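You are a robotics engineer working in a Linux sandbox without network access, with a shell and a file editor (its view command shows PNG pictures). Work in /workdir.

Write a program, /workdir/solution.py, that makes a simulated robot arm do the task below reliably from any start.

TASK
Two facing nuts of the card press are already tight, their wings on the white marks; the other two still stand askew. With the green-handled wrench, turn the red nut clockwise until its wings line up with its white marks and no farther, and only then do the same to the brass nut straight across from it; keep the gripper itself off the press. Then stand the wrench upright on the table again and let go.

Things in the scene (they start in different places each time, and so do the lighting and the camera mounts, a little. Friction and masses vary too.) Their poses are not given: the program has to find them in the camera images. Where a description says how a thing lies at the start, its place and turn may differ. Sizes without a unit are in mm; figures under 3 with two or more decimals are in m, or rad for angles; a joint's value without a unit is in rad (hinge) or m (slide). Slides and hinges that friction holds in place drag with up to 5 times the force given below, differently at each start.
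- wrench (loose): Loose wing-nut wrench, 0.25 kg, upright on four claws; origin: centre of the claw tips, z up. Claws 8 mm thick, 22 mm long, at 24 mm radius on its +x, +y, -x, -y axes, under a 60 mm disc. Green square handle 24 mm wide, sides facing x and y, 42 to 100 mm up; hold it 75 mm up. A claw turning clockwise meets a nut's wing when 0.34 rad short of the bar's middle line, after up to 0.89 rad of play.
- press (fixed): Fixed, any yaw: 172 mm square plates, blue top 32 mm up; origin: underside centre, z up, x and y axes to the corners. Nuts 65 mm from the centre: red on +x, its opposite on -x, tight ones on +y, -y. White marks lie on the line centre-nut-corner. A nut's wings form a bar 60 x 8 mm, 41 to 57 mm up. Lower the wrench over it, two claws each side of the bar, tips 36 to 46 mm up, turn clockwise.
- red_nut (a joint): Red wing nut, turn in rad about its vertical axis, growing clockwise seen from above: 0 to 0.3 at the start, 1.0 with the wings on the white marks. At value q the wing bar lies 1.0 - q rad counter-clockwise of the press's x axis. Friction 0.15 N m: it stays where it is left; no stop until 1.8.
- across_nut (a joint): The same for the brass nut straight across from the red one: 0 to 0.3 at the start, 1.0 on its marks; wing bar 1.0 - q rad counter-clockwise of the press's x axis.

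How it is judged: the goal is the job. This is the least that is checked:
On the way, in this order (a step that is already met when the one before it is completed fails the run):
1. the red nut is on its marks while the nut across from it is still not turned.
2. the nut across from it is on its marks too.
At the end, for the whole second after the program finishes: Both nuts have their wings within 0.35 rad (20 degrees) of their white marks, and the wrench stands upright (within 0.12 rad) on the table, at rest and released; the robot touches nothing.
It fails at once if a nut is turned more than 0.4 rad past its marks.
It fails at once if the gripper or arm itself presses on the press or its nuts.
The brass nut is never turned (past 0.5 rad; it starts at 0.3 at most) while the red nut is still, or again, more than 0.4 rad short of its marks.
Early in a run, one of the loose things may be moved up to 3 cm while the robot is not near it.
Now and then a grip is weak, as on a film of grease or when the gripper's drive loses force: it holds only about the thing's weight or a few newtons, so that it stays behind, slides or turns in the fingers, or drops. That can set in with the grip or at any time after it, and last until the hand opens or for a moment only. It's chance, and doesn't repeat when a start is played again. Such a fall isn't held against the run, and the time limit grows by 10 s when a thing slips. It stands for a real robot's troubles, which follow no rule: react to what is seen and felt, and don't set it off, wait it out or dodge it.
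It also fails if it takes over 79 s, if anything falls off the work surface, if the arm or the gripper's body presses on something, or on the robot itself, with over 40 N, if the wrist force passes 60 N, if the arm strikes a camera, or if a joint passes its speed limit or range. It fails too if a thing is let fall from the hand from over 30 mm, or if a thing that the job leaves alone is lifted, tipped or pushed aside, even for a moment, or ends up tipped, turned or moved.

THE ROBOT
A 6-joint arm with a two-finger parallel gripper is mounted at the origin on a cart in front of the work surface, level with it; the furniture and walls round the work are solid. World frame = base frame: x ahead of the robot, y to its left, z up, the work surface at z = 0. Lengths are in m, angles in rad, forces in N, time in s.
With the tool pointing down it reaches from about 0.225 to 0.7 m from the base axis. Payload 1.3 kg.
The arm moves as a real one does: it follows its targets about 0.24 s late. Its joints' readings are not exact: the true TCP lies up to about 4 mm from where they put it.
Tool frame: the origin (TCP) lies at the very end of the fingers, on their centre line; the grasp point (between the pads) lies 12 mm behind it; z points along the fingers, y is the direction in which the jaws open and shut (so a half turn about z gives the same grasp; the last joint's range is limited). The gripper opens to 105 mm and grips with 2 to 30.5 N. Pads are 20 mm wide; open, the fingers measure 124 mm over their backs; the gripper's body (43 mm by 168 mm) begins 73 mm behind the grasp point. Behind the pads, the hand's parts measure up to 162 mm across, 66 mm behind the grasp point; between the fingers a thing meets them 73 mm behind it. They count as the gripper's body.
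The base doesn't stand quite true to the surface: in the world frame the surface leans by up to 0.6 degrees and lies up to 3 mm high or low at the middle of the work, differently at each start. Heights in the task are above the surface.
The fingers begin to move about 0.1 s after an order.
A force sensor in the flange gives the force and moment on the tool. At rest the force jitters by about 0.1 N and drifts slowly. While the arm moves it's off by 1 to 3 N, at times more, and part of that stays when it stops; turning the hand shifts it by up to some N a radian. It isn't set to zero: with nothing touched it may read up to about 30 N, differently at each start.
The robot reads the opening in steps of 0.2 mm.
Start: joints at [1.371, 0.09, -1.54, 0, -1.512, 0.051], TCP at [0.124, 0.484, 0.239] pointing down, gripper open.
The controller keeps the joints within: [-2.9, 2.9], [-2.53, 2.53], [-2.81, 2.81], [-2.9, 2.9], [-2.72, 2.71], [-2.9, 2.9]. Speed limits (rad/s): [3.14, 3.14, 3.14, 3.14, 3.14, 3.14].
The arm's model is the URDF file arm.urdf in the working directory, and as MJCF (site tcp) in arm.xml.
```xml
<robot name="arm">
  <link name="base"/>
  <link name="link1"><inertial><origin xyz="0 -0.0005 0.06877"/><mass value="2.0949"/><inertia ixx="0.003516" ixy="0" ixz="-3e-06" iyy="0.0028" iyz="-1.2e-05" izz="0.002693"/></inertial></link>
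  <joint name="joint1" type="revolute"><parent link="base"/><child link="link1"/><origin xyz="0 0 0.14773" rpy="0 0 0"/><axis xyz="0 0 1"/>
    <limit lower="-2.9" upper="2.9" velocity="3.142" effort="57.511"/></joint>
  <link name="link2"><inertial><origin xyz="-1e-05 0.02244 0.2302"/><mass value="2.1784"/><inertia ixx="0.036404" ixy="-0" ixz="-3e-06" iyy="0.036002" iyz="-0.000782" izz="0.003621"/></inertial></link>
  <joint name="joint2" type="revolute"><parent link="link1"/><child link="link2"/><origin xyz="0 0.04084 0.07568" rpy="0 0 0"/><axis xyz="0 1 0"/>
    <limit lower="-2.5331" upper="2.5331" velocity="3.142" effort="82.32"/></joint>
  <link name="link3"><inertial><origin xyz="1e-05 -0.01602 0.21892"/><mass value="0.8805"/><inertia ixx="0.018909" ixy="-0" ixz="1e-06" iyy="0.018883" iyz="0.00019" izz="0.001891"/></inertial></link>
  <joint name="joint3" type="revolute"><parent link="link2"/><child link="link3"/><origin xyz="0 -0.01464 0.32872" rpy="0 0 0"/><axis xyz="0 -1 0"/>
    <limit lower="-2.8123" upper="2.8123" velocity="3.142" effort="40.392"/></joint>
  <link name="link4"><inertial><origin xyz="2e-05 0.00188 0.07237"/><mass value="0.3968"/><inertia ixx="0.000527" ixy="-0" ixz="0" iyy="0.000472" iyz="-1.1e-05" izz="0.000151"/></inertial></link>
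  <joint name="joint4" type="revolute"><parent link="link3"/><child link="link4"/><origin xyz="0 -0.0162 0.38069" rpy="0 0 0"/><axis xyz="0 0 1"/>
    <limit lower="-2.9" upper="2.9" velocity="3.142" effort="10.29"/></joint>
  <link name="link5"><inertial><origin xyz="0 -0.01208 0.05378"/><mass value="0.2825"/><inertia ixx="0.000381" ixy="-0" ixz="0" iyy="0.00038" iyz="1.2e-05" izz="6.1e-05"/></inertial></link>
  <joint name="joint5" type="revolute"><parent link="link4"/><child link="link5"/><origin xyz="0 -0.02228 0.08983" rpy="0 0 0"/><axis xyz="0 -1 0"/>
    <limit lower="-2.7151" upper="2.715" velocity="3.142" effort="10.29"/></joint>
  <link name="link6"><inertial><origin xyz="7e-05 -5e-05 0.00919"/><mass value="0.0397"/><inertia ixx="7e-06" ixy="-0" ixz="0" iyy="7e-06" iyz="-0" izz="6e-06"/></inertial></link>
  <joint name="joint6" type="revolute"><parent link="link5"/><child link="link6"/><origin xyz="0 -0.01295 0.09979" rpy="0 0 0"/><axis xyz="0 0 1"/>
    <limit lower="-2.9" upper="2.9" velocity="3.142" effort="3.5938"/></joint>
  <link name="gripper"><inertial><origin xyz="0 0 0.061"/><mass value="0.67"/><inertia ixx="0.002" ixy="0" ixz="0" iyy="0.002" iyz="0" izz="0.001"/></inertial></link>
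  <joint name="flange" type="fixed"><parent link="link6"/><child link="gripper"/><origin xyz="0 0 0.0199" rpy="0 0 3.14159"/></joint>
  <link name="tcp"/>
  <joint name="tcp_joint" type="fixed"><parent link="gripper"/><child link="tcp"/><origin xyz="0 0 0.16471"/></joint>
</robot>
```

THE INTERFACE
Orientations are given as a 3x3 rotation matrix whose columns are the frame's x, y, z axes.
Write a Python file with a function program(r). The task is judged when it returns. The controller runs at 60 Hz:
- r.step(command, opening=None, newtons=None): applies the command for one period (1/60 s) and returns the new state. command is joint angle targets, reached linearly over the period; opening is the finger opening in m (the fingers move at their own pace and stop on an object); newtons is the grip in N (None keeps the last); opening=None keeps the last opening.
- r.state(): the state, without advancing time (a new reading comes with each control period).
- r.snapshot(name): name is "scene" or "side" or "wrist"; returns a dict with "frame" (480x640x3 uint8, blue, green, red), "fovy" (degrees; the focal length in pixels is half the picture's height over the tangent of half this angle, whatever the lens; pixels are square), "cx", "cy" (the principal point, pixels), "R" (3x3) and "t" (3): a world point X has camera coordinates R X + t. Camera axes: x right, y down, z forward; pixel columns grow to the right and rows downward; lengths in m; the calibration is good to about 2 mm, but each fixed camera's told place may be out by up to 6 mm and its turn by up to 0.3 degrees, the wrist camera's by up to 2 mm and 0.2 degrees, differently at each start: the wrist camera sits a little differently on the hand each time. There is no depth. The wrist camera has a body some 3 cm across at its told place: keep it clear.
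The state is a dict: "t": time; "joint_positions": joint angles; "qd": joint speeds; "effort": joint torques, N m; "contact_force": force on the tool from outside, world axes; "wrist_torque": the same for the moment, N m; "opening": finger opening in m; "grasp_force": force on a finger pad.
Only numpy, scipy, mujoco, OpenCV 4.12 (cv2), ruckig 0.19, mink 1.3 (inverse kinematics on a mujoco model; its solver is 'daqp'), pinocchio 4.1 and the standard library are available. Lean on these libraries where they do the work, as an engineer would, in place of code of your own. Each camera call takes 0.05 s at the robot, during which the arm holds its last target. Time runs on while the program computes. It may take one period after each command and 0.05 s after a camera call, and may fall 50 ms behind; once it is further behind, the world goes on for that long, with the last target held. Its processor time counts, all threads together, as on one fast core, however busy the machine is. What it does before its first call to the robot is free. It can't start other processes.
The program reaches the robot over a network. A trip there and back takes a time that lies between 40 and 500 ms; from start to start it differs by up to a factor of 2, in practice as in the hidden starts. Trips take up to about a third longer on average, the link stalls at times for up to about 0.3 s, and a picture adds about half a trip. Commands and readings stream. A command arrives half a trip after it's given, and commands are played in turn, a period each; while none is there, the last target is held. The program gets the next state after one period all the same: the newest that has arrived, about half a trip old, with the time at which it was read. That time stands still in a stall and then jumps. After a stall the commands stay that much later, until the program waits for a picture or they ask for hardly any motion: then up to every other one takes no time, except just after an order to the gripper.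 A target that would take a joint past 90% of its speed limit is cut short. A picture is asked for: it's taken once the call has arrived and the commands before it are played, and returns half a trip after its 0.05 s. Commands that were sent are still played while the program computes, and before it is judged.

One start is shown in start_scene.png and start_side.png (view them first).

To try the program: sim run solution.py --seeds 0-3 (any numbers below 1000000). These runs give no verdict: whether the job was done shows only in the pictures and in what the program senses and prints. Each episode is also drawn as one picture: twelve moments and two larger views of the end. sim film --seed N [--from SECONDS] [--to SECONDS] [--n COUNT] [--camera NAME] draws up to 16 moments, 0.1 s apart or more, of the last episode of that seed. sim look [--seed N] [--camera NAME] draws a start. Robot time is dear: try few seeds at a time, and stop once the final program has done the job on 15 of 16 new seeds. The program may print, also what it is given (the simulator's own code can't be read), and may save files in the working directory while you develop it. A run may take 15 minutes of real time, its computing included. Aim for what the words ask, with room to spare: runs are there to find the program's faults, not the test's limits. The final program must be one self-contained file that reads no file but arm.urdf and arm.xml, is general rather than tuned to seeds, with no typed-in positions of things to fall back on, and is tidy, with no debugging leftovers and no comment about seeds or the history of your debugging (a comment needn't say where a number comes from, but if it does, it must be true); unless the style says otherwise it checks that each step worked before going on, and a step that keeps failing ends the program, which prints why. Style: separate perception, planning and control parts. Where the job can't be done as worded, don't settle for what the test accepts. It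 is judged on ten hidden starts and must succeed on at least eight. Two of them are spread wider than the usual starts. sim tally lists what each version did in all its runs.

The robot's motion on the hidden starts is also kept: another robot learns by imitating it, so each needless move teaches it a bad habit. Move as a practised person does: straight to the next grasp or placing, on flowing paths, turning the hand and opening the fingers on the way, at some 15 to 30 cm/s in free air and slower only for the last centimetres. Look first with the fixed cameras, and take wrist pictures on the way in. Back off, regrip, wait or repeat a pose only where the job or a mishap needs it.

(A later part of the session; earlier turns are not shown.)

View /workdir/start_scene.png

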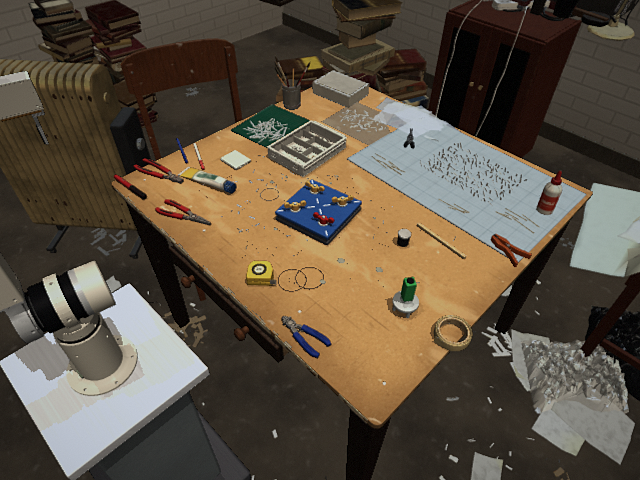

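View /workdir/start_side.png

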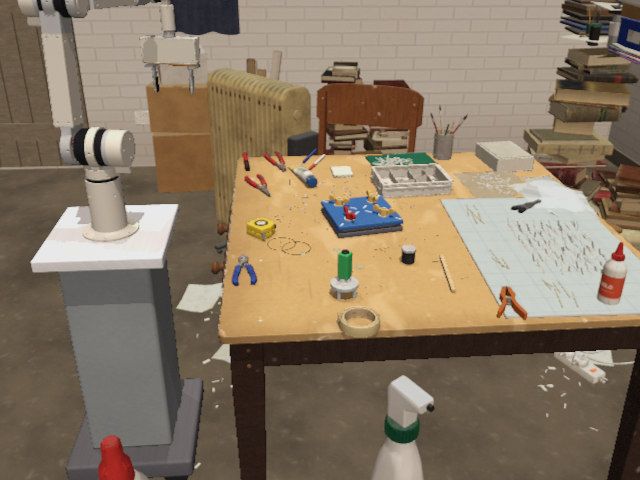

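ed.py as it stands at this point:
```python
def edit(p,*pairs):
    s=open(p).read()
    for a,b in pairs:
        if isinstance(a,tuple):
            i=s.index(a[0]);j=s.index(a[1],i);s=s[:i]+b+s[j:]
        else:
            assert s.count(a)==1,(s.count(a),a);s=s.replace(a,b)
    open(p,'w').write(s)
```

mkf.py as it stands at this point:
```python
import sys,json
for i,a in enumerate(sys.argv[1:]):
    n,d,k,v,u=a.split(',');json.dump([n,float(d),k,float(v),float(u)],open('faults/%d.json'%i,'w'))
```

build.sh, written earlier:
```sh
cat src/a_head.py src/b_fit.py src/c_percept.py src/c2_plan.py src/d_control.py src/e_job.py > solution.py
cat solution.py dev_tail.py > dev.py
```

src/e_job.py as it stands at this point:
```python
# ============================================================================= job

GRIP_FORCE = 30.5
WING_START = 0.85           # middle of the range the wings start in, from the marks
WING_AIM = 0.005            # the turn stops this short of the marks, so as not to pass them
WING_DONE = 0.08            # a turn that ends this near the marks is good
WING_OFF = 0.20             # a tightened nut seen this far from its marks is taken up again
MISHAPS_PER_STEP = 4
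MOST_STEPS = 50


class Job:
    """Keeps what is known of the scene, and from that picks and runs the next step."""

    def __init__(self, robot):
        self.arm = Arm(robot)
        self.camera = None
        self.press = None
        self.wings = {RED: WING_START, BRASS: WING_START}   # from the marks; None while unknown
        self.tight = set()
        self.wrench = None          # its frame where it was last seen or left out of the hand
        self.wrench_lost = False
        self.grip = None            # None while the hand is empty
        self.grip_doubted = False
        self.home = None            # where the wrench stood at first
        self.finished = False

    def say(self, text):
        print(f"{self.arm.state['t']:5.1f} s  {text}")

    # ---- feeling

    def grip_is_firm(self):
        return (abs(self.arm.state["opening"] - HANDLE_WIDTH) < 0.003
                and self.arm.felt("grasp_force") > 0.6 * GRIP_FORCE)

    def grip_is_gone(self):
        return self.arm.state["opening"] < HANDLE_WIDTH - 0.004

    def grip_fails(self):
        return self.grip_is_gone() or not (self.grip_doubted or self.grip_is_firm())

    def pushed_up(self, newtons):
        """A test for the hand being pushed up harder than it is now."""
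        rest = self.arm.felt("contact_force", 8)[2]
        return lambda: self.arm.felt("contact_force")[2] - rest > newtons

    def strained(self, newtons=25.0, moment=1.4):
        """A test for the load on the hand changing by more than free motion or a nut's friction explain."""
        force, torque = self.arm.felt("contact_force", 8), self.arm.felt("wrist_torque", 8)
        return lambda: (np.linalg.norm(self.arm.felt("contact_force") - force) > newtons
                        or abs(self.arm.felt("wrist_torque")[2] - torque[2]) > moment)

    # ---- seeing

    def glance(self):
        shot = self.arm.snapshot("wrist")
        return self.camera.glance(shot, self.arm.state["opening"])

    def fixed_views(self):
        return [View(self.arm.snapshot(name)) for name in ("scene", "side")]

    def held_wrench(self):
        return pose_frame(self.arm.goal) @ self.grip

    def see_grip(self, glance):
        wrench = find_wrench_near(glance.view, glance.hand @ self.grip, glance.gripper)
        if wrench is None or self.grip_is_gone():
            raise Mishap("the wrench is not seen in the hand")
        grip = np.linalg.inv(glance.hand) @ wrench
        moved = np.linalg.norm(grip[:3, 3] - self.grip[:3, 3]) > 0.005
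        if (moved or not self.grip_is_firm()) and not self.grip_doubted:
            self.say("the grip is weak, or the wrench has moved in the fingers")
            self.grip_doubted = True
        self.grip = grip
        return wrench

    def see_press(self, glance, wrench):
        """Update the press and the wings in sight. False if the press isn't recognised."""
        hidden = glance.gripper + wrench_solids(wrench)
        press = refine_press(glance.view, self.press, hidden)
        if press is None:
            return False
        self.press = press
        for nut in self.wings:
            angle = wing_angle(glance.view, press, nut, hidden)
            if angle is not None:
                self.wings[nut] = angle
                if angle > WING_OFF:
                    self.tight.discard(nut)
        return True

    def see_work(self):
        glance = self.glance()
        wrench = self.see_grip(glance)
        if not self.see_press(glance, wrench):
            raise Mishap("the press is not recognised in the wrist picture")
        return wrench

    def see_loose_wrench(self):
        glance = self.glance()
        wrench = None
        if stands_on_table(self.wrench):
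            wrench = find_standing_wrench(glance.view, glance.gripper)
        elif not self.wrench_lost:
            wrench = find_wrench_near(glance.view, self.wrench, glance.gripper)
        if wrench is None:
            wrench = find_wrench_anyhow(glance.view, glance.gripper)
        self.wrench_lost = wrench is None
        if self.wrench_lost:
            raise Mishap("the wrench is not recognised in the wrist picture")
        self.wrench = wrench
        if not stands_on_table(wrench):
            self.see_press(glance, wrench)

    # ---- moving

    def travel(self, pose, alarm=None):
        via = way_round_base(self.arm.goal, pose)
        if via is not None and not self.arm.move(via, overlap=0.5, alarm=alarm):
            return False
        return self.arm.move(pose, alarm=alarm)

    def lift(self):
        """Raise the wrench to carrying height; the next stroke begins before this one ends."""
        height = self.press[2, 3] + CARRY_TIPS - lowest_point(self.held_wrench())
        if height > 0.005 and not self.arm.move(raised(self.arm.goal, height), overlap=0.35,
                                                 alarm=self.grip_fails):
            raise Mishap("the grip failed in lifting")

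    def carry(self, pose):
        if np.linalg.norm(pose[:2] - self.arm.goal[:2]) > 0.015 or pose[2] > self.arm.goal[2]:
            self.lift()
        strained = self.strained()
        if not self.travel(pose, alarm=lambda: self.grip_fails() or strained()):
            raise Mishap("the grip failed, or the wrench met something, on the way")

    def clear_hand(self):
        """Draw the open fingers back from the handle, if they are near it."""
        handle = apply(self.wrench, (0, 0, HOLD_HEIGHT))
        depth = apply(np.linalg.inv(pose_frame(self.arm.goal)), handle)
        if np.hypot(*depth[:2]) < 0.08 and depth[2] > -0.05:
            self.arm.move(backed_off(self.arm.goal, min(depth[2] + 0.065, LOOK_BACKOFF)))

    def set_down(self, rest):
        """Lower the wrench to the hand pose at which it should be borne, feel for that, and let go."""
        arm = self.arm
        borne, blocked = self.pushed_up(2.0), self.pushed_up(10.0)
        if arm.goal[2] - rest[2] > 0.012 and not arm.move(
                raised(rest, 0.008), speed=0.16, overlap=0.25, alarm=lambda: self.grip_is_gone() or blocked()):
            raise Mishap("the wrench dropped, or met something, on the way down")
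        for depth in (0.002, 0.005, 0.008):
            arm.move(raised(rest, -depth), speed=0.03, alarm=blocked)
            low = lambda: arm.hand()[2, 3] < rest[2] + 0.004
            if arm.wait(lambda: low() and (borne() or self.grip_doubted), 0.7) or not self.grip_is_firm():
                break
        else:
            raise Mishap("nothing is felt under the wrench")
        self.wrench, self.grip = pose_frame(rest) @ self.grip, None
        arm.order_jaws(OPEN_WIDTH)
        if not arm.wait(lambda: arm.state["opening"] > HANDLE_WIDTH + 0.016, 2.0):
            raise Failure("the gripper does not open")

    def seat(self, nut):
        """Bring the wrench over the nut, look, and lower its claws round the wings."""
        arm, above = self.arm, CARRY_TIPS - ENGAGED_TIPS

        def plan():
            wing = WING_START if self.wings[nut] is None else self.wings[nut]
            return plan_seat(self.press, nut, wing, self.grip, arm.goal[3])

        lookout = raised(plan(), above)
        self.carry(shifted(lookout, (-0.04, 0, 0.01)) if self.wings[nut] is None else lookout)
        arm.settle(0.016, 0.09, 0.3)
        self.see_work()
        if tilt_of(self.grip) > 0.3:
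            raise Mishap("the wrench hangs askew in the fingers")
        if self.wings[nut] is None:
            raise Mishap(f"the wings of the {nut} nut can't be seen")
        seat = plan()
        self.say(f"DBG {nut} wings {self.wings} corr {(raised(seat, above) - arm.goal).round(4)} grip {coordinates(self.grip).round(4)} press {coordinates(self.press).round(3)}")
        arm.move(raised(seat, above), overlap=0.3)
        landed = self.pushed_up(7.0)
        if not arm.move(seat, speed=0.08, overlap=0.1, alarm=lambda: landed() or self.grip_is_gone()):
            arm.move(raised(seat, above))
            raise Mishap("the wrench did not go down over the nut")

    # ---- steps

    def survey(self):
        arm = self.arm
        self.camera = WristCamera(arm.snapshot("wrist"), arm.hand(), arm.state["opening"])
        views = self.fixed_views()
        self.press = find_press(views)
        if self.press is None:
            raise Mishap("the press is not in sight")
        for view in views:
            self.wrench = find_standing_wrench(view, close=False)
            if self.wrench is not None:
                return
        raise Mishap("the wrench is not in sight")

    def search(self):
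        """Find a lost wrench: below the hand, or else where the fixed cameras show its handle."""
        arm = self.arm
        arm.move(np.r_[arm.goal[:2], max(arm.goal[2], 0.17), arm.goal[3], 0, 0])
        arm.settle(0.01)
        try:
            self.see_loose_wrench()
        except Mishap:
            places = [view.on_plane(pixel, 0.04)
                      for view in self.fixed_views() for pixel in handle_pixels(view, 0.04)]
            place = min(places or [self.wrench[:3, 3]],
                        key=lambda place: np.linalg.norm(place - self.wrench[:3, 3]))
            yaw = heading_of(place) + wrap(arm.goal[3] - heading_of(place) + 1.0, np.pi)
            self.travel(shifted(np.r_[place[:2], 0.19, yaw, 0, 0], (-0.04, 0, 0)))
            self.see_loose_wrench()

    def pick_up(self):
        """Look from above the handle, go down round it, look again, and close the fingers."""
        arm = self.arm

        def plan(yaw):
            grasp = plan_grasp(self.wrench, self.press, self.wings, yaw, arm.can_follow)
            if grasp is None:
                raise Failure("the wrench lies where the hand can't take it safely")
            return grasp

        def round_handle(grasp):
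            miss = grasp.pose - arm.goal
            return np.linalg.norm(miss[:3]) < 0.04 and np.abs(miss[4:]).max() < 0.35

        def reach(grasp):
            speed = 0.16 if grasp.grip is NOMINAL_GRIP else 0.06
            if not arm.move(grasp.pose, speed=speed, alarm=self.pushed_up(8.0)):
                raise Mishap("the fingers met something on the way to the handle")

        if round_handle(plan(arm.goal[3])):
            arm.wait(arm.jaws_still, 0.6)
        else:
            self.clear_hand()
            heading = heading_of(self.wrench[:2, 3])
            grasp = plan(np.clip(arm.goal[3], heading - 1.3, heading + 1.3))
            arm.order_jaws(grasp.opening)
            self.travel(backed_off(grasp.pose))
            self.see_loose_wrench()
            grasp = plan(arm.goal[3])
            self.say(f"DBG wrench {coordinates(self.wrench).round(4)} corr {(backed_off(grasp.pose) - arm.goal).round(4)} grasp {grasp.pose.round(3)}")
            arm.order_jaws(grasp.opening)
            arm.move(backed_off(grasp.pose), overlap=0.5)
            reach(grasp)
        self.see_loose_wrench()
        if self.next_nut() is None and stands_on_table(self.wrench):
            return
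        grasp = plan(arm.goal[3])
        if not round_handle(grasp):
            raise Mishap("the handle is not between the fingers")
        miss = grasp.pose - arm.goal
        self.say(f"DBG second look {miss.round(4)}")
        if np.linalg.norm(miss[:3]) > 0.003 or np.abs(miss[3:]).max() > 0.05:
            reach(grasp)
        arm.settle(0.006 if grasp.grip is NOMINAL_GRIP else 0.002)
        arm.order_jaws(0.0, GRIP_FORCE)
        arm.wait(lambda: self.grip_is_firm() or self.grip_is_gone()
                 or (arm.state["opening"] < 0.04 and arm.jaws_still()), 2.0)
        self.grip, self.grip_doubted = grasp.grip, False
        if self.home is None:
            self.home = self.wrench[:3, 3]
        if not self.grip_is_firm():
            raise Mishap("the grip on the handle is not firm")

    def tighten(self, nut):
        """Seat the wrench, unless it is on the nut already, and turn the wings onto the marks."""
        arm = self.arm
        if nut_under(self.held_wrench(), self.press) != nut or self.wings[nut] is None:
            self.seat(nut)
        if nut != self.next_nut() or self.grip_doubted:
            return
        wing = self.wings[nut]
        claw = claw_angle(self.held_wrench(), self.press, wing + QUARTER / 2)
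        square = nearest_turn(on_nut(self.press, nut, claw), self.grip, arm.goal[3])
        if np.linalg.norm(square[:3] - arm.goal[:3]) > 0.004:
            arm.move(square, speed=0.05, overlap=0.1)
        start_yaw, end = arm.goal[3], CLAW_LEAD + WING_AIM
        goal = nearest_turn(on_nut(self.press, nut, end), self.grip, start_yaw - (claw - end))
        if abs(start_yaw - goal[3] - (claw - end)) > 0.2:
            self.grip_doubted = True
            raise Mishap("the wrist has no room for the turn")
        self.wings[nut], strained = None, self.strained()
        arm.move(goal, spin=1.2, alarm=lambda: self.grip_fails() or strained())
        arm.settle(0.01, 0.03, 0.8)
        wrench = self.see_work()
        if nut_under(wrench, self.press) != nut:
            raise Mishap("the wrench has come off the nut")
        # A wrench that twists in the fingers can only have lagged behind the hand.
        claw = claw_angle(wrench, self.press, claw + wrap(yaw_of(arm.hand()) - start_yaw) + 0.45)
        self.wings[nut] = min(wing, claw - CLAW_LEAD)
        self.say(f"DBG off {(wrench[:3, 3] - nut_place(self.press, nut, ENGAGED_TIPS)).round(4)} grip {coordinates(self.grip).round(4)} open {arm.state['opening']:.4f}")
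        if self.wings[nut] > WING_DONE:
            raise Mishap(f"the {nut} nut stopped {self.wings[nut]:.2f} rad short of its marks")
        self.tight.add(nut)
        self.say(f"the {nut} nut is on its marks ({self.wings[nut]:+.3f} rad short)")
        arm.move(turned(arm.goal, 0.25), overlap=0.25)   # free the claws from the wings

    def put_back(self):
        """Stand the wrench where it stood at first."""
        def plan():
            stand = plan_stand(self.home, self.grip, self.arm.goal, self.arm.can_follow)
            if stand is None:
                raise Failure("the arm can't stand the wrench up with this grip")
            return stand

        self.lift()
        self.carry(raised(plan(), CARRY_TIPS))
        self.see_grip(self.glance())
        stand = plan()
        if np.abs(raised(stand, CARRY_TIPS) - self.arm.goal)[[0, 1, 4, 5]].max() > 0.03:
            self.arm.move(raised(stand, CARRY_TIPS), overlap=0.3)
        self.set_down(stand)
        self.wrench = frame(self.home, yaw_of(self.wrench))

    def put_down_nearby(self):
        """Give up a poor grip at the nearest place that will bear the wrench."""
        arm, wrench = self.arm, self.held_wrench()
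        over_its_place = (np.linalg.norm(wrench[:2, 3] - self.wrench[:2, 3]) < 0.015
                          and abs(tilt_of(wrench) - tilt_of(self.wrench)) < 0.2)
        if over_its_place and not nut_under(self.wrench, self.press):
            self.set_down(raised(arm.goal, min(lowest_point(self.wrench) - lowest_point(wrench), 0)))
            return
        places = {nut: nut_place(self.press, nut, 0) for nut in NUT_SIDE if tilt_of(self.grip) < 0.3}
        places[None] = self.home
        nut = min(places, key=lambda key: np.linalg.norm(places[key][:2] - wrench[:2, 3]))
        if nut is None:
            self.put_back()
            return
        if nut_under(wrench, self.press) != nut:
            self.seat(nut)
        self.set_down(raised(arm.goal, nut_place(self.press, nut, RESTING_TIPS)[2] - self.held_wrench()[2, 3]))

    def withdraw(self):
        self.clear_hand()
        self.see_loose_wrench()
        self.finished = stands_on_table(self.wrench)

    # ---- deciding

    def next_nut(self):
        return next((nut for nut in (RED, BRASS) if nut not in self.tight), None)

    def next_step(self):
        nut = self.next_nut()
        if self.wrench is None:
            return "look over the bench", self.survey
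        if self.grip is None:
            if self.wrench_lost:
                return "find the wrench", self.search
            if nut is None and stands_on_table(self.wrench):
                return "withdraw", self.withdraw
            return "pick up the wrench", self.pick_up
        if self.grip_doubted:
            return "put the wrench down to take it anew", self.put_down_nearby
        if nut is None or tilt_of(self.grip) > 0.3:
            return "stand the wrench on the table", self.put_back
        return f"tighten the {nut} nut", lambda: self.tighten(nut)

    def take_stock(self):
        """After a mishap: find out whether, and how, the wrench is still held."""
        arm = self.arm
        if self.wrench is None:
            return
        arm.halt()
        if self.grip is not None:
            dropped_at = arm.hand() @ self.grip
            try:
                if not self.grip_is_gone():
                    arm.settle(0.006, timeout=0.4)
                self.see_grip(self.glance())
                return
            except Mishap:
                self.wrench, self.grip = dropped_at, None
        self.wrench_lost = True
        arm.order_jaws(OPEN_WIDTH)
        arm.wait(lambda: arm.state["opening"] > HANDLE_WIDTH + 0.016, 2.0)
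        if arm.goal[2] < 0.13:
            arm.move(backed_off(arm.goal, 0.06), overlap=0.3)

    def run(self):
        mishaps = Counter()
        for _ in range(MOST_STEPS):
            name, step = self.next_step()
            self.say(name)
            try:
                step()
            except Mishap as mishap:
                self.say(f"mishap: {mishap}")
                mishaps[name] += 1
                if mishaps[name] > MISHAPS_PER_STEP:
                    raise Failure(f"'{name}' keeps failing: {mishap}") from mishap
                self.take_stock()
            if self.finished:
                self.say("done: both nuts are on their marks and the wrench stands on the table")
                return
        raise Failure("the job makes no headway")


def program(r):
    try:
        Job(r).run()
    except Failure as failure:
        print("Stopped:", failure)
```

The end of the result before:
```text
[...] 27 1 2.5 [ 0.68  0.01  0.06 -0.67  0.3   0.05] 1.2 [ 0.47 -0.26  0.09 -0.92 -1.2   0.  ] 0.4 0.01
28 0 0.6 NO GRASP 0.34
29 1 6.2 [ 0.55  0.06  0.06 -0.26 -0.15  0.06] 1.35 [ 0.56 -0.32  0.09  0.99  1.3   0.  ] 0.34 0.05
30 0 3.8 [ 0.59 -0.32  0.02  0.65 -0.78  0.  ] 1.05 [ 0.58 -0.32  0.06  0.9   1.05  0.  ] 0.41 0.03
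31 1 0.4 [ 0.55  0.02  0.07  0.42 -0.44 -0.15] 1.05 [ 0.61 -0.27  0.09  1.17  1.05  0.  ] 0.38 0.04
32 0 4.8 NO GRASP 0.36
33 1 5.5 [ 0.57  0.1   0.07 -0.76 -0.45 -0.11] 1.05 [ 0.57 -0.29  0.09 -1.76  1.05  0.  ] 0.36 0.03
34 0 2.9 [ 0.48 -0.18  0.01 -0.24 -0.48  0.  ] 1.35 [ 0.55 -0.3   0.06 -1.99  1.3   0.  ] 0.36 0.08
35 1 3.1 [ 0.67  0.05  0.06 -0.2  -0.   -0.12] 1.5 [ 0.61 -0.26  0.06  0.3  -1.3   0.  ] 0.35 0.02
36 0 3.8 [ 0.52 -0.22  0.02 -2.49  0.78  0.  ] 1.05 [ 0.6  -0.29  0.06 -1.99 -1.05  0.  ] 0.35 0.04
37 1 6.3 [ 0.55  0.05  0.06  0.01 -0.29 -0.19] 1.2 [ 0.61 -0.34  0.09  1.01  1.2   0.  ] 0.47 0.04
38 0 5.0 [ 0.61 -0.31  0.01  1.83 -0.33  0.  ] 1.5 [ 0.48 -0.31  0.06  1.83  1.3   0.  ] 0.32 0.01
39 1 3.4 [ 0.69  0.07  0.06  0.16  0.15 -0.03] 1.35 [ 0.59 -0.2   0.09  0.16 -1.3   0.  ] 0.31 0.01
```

```bash
cd /workdir; python - <<'E'
from ed import edit
edit('src/e_job.py',
('''        if round_handle(plan(arm.goal[3])):
            arm.wait(arm.jaws_still, 0.6)
        else:
            self.clear_hand()
            heading = heading_of(self.wrench[:2, 3])
            grasp = plan(np.clip(arm.goal[3], heading - 1.3, heading + 1.3))
''','''        heading = heading_of(self.wrench[:2, 3])
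        grasp = plan(np.clip(arm.goal[3], heading - 1.3, heading + 1.3))
        if grasp.grip is NOMINAL_GRIP and round_handle(grasp):
            arm.wait(arm.jaws_still, 0.6)
        else:
            self.clear_hand()
'''),
(("        self.see_loose_wrench()\n        if self.next_nut() is None and","        arm.order_jaws(0.0, GRIP_FORCE)"),'''        if grasp.grip is NOMINAL_GRIP:
            self.see_loose_wrench()
            if self.next_nut() is None and stands_on_table(self.wrench):
                return
            grasp = plan(arm.goal[3])
            if not round_handle(grasp):
                raise Mishap("the handle is not between the fingers")
            miss = grasp.pose - arm.goal
            self.say(f"DBG second look {miss.round(4)}")
            if np.linalg.norm(miss[:3]) > 0.003 or np.abs(miss[3:]).max() > 0.05:
                reach(grasp)
        arm.settle(0.006 if grasp.grip is NOMINAL_GRIP else 0.002)
'''))
E
sh build.sh; python mkf.py "tighten the brass,1.0,open,0.032,0.4"; sim run dev.py --seeds 15;  python mkf.py "tighten the red,1.3,open,0.0255,0.1" "tighten the red,1.5,force,2,99" "tighten the brass,0.1,open,0.03,99" "DBG brass,1.9,force,2,0.4"; sim run dev.py --seeds 16-19
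```

```text
seed 15: ran (18.98 s, 1.11 s of it while the program computed)
  peaks (forces smoothed over 0.04 s; joint_speed as a share of its limit): {'wrist_N': 4.8, 'joint_speed': 0.58}
  printed:
    FAULT ['tighten the brass', 1.0, 'open', 0.032, 0.4]
      0.0 s  look over the bench
      0.3 s  pick up the wrench
      3.9 s  DBG wrench [ 0.5194 -0.198  -0.0037  1.5923  0.0027 -0.0123] corr [ 0.0024 -0.     -0.002  -0.0591  0.0076 -0.009 ] grasp [ 0.519 -0.198  0.059  1.592  0.003 -0.012]
      5.0 s  DBG second look [ 0.0184  0.0176  0.0006 -0.0116 -0.0098  0.0043]
      6.4 s  tighten the red nut
      8.7 s  DBG red wings {'red': 0.8800000000000013, 'brass': 0.9300000000000016} corr [ 0.0057  0.005  -0.0013  0.0244 -0.0031 -0.0103] grip [ 0.0004 -0.     -0.061   0.007  -0.0017 -0.0009] press [ 0.653  0.066  0.001 -2.857  0.011 -0.006]
     11.4 s  DBG off [ 0.0008  0.0002 -0.0002] grip [ 0.0002 -0.0002 -0.0609  0.0109  0.0019 -0.0027] open 0.0238
     11.4 s  the red nut is on its marks (+0.030 rad short)
     11.8 s  tighten the brass nut
       INJECT 12.825 open 0.032
     13.0 s  mishap: the grip failed, or the wrench met something, on the way
     14.1 s  find the wrench
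     17.0 s  pick up the wrench
    Traceback (most recent call last):
      File "/workdir/dev.py", line 1228, in program
        job.run()
        ~~~~~~~^^
      File "/workdir/dev.py", line 1182, in run
        step()
        ~~~~^^
      File "/workdir/dev.py", line 1027, in pick_up
        grasp = plan(np.clip(arm.goal[3], heading - 1.3, heading + 1.3))
      File "/workdir/dev.py", line 1014, in plan
        raise Failure("the wrench lies where the hand can't take it safely")
    program.Failure: the wrench lies where the hand can't take it safely
    saved data/r_215402_1925.pk
seed 15 drawn, picture: /workdir/pics/film_26_15.png
1 run
seed 16: ran (29.23 s, 0.35 s of it while the program computed)
  peaks (forces smoothed over 0.04 s; joint_speed as a share of its limit): {'wrist_N': 3.56, 'joint_speed': 0.43}
  printed:
    FAULT ['tighten the brass', 0.1, 'open', 0.03, 99.0]
      0.0 s  look over the bench
      0.3 s  pick up the wrench
      4.6 s  DBG wrench [ 0.5022 -0.4244  0.0046 -0.3063 -0.0098 -0.0011] corr [-0.0119 -0.0248  0.0073  0.1032  0.0071 -0.0058] grasp [ 0.502 -0.424  0.068  1.264  0.001 -0.01 ]
      5.7 s  DBG second look [-0.0004  0.0007  0.0012  0.0019  0.0009  0.0007]
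      6.4 s  tighten the red nut
      9.3 s  DBG red wings {'red': 0.7700000000000015, 'brass': 0.9400000000000014} corr [ 0.0049 -0.0012  0.0058 -0.0806 -0.0173 -0.0078] grip [-0.0005  0.0001 -0.0645  0.0011  0.0118  0.0011] press [ 0.642  0.031  0.004 -0.853 -0.007  0.005]
     11.9 s  DBG off [ 0.0004 -0.0003  0.0002] grip [-0.0006  0.0001 -0.0645 -0.0039  0.0133  0.0011] open 0.0238
     11.9 s  the red nut is on its marks (+0.020 rad short)
     12.3 s  tighten the brass nut
       INJECT 12.425 open 0.03
     12.6 s  mishap: the grip failed in lifting
     13.1 s  the grip is weak, or the wrench has moved in the fingers
     13.1 s  put the wrench down to take it anew
     13.8 s  pick up the wrench
     14.3 s  DBG second look [-0.     -0.0002 -0.0187 -0.0715  0.0087  0.0008]
     15.3 s  tighten the brass nut
     17.1 s  DBG brass wings {'red': 7.771561172376096e-16, 'brass': 0.9500000000000016} corr [ 0.0001  0.0004  0.0004  0.0083 -0.0063  0.0041] grip [-0.0003 -0.0001 -0.0631  0.0016  0.0032 -0.0013] press [ 0.642  0.032  0.004 -0.853 -0.004  0.007]
     19.8 s  DBG off [ 0.0004 -0.0004 -0.0006] grip [-0.0002 -0.0002 -0.0633  0.0035  0.0015 -0.0024] open 0.0238
     19.8 s  the brass nut is on its marks (+0.027 rad short)
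     20.2 s  stand the wrench on the table
     24.6 s  withdraw
     25.5 s  done: both nuts are on their marks and the wrench stands on the table
    TRUTH [0.010000000000000786, 0.020000000000000573]
    saved data/r_215450_1948.pk
seed 17: ran (28.58 s)
  peaks (forces smoothed over 0.04 s; joint_speed as a share of its limit): {'wrist_N': 4.37, 'joint_speed': 0.39}
  printed:
    FAULT ['DBG brass', 1.9, 'force', 2.0, 0.4]
      0.0 s  look over the bench
      0.4 s  pick up the wrench
      4.1 s  DBG wrench [ 0.5037 -0.3152  0.0004  1.2386 -0.0134 -0.0072] corr [-0.0018 -0.0258  0.0032 -0.3204 -0.0083 -0.0005] grasp [ 0.503 -0.316  0.063  1.239 -0.013 -0.007]
      5.3 s  DBG second look [-0.0006  0.0003  0.0008 -0.0029  0.0005 -0.0014]
      6.1 s  tighten the red nut
      8.5 s  DBG red wings {'red': 0.8200000000000013, 'brass': 0.8100000000000015} corr [ 0.0038 -0.0064  0.0035 -0.036  -0.0184  0.0012] grip [ 0.      0.0002 -0.0623  0.0012  0.0021  0.002 ] press [ 0.67  -0.004  0.005 -1.106  0.004  0.016]
     11.1 s  DBG off [ 0.0001 -0.0002 -0.0007] grip [ 0.0001  0.0001 -0.0621  0.0017  0.0021  0.0014] open 0.0238
     11.1 s  the red nut is on its marks (+0.024 rad short)
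     11.5 s  tighten the brass nut
     13.2 s  DBG brass wings {'red': 5.551115123125783e-16, 'brass': 0.8100000000000015} corr [ 0.0001  0.0004  0.0002 -0.0046 -0.002   0.0041] grip [ 0.0001  0.0001 -0.0622  0.0064  0.0016  0.0011] press [ 0.67  -0.004  0.004 -1.106  0.005  0.017]
       INJECT 15.0833 force 2.0
     15.9 s  the grip is weak, or the wrench has moved in the fingers
     15.9 s  DBG off [-0.0002  0.0002 -0.0016] grip [ 0.0002 -0.0001 -0.0632  0.246  -0.0001 -0.0024] open 0.0278
     15.9 s  mishap: the brass nut stopped 0.25 rad short of its marks
     16.0 s  put the wrench down to take it anew
     16.7 s  pick up the wrench
     17.3 s  DBG second look [ 0.0001 -0.0002  0.0014  0.2588 -0.0046 -0.0011]
     18.5 s  tighten the brass nut
     19.7 s  DBG off [-0.  0. -0.] grip [ 0.0006  0.0004 -0.0616  0.0007 -0.0017  0.0041] open 0.0238
     19.7 s  the brass nut is on its marks (+0.024 rad short)
     20.1 s  stand the wrench on the table
     24.2 s  withdraw
     25.1 s  done: both nuts are on their marks and the wrench stands on the table
    TRUTH [0.020000000000000573, 0.010000000000000786]
    saved data/r_215449_1951.pk
seed 18: ran (44.8 s, 1.3 s of it while the program computed)
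  peaks (forces smoothed over 0.04 s; joint_speed as a share of its limit): {'wrist_N': 6.32, 'joint_speed': 0.44}
  printed:
    FAULT ['tighten the red', 1.3, 'open', 0.0255, 0.1]
      0.0 s  look over the bench
      0.4 s  pick up the wrench
      4.5 s  DBG wrench [ 0.5855 -0.215   0.0023  0.4816 -0.0174 -0.0048] corr [-0.002   0.0274  0.0048 -0.2482 -0.011  -0.0079] grasp [ 0.584 -0.215  0.065  0.482 -0.017 -0.005]
      5.8 s  DBG second look [-0.0006  0.0007  0.0008 -0.0076 -0.0036 -0.0002]
      6.5 s  tighten the red nut
       INJECT 7.8167 open 0.0255
      8.0 s  mishap: the grip failed, or the wrench met something, on the way
      9.2 s  find the wrench
     12.4 s  pick up the wrench
     14.2 s  DBG wrench [ 0.5819 -0.1419  0.0401  0.7846  1.2976  3.0553] corr [-0.0057 -0.0073 -0.0021 -0.0095  0.1275  0.0033] grasp [ 0.546 -0.185  0.019 -2.256  0.643  0.029]
     16.9 s  stand the wrench on the table
     22.0 s  pick up the wrench
     24.9 s  DBG wrench [ 0.5873 -0.2146  0.0037  1.1273 -0.012  -0.0167] corr [-0.0008 -0.0009  0.0005 -0.0029  0.012   0.0167] grasp [ 0.586 -0.215  0.067 -2.014  0.012  0.017]
     26.1 s  DBG second look [-0.0006 -0.0002 -0.0004 -0.0022 -0.0066  0.0003]
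     26.8 s  tighten the red nut
     28.8 s  DBG red wings {'red': 0.85, 'brass': 0.7900000000000015} corr [-0.0018  0.0021 -0.0015 -0.0005  0.0047  0.0075] grip [ 0.0009 -0.     -0.0624  0.0012 -0.0053 -0.0009] press [ 0.658  0.046  0.006 -2.603  0.018  0.006]
     31.5 s  DBG off [ 0.0008  0.0005 -0.0015] grip [ 0.001  -0.     -0.0622  0.     -0.0056 -0.0004] open 0.0238
     31.5 s  the red nut is on its marks (+0.021 rad short)
     31.9 s  tighten the brass nut
     33.8 s  DBG brass wings {'red': 5.551115123125783e-16, 'brass': 0.8100000000000015} corr [ 0.0003  0.0005 -0.0005  0.0256  0.0013  0.0049] grip [ 0.0009 -0.0001 -0.0625 -0.0027 -0.006  -0.0014] press [ 0.658  0.046  0.005 -2.602  0.019  0.005]
     36.4 s  DBG off [ 0.0008  0.0006 -0.0029] grip [ 0.0009 -0.0001 -0.0624  0.003  -0.0048 -0.0008] open 0.0238
     36.4 s  the brass nut is on its marks (+0.030 rad short)
     36.8 s  stand the wrench on the table
     40.5 s  withdraw
     41.5 s  done: both nuts are on their marks and the wrench stands on the table
    TRUTH [0.010000000000000786, 0.020000000000000573]
    saved data/r_215472_1949.pk
seed 19: ran (28.32 s, 0.46 s of it while the program computed)
  peaks (forces smoothed over 0.04 s; joint_speed as a share of its limit): {'wrist_N': 6.81, 'joint_speed': 0.45}
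  printed:
    FAULT ['tighten the red', 1.5, 'force', 2.0, 99.0]
      0.0 s  look over the bench
      0.5 s  pick up the wrench
      4.5 s  DBG wrench [ 0.5798 -0.2556 -0.001   0.2099 -0.0125  0.0018] corr [ 0.0265  0.0061  0.0018  0.6854  0.0047 -0.0115] grasp [ 0.579 -0.256  0.062  1.781 -0.002 -0.012]
      6.0 s  DBG second look [-0.0013  0.0016  0.0005  0.0512 -0.0002 -0.0019]
      7.1 s  tighten the red nut
       INJECT 8.5917 force 2.0
      8.7 s  mishap: the grip failed, or the wrench met something, on the way
      9.2 s  the grip is weak, or the wrench has moved in the fingers
      9.2 s  put the wrench down to take it anew
      9.9 s  DBG red wings {'red': 0.8700000000000015, 'brass': 0.8400000000000013} corr [ 0.0149  0.0019  0.0027  0.0132  0.0001 -0.0135] grip [ 0.0002  0.0001 -0.0603  0.0037 -0.0019  0.0013] press [ 0.647  0.026  0.004 -2.742  0.013 -0.001]
     11.5 s  pick up the wrench
     12.2 s  DBG second look [ 0.0001 -0.0002  0.0042  0.0026 -0.0088 -0.0009]
     12.9 s  tighten the red nut
     15.1 s  DBG off [-0.0019 -0.0009  0.0011] grip [-0.0007 -0.     -0.0612  0.0073  0.0023 -0.0006] open 0.0238
     15.1 s  the red nut is on its marks (+0.029 rad short)
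     15.5 s  tighten the brass nut
     17.1 s  DBG brass wings {'red': 0.030000000000000804, 'brass': 0.8400000000000013} corr [-0.0004  0.0008 -0.0008 -0.0224  0.0021 -0.0018] grip [-0.0007 -0.0001 -0.0612 -0.0017  0.0028 -0.0019] press [ 0.648  0.026  0.003 -2.735  0.02  -0.001]
     19.7 s  DBG off [ 0.0005  0.0001 -0.0017] grip [-0.0009 -0.0002 -0.0612  0.005   0.0054 -0.0027] open 0.0238
     19.7 s  the brass nut is on its marks (+0.038 rad short)
     20.1 s  stand the wrench on the table
     23.8 s  withdraw
     24.7 s  done: both nuts are on their marks and the wrench stands on the table
    TRUTH [0.020000000000000795, 0.030000000000000804]
    saved data/r_215451_1950.pk
seed 16 drawn, picture: /workdir/pics/film_30_16.png
seed 17 drawn, picture: /workdir/pics/film_30_17.png
seed 18 drawn, picture: /workdir/pics/film_30_18.png
seed 19 drawn, picture: /workdir/pics/film_30_19.png
4 run
```

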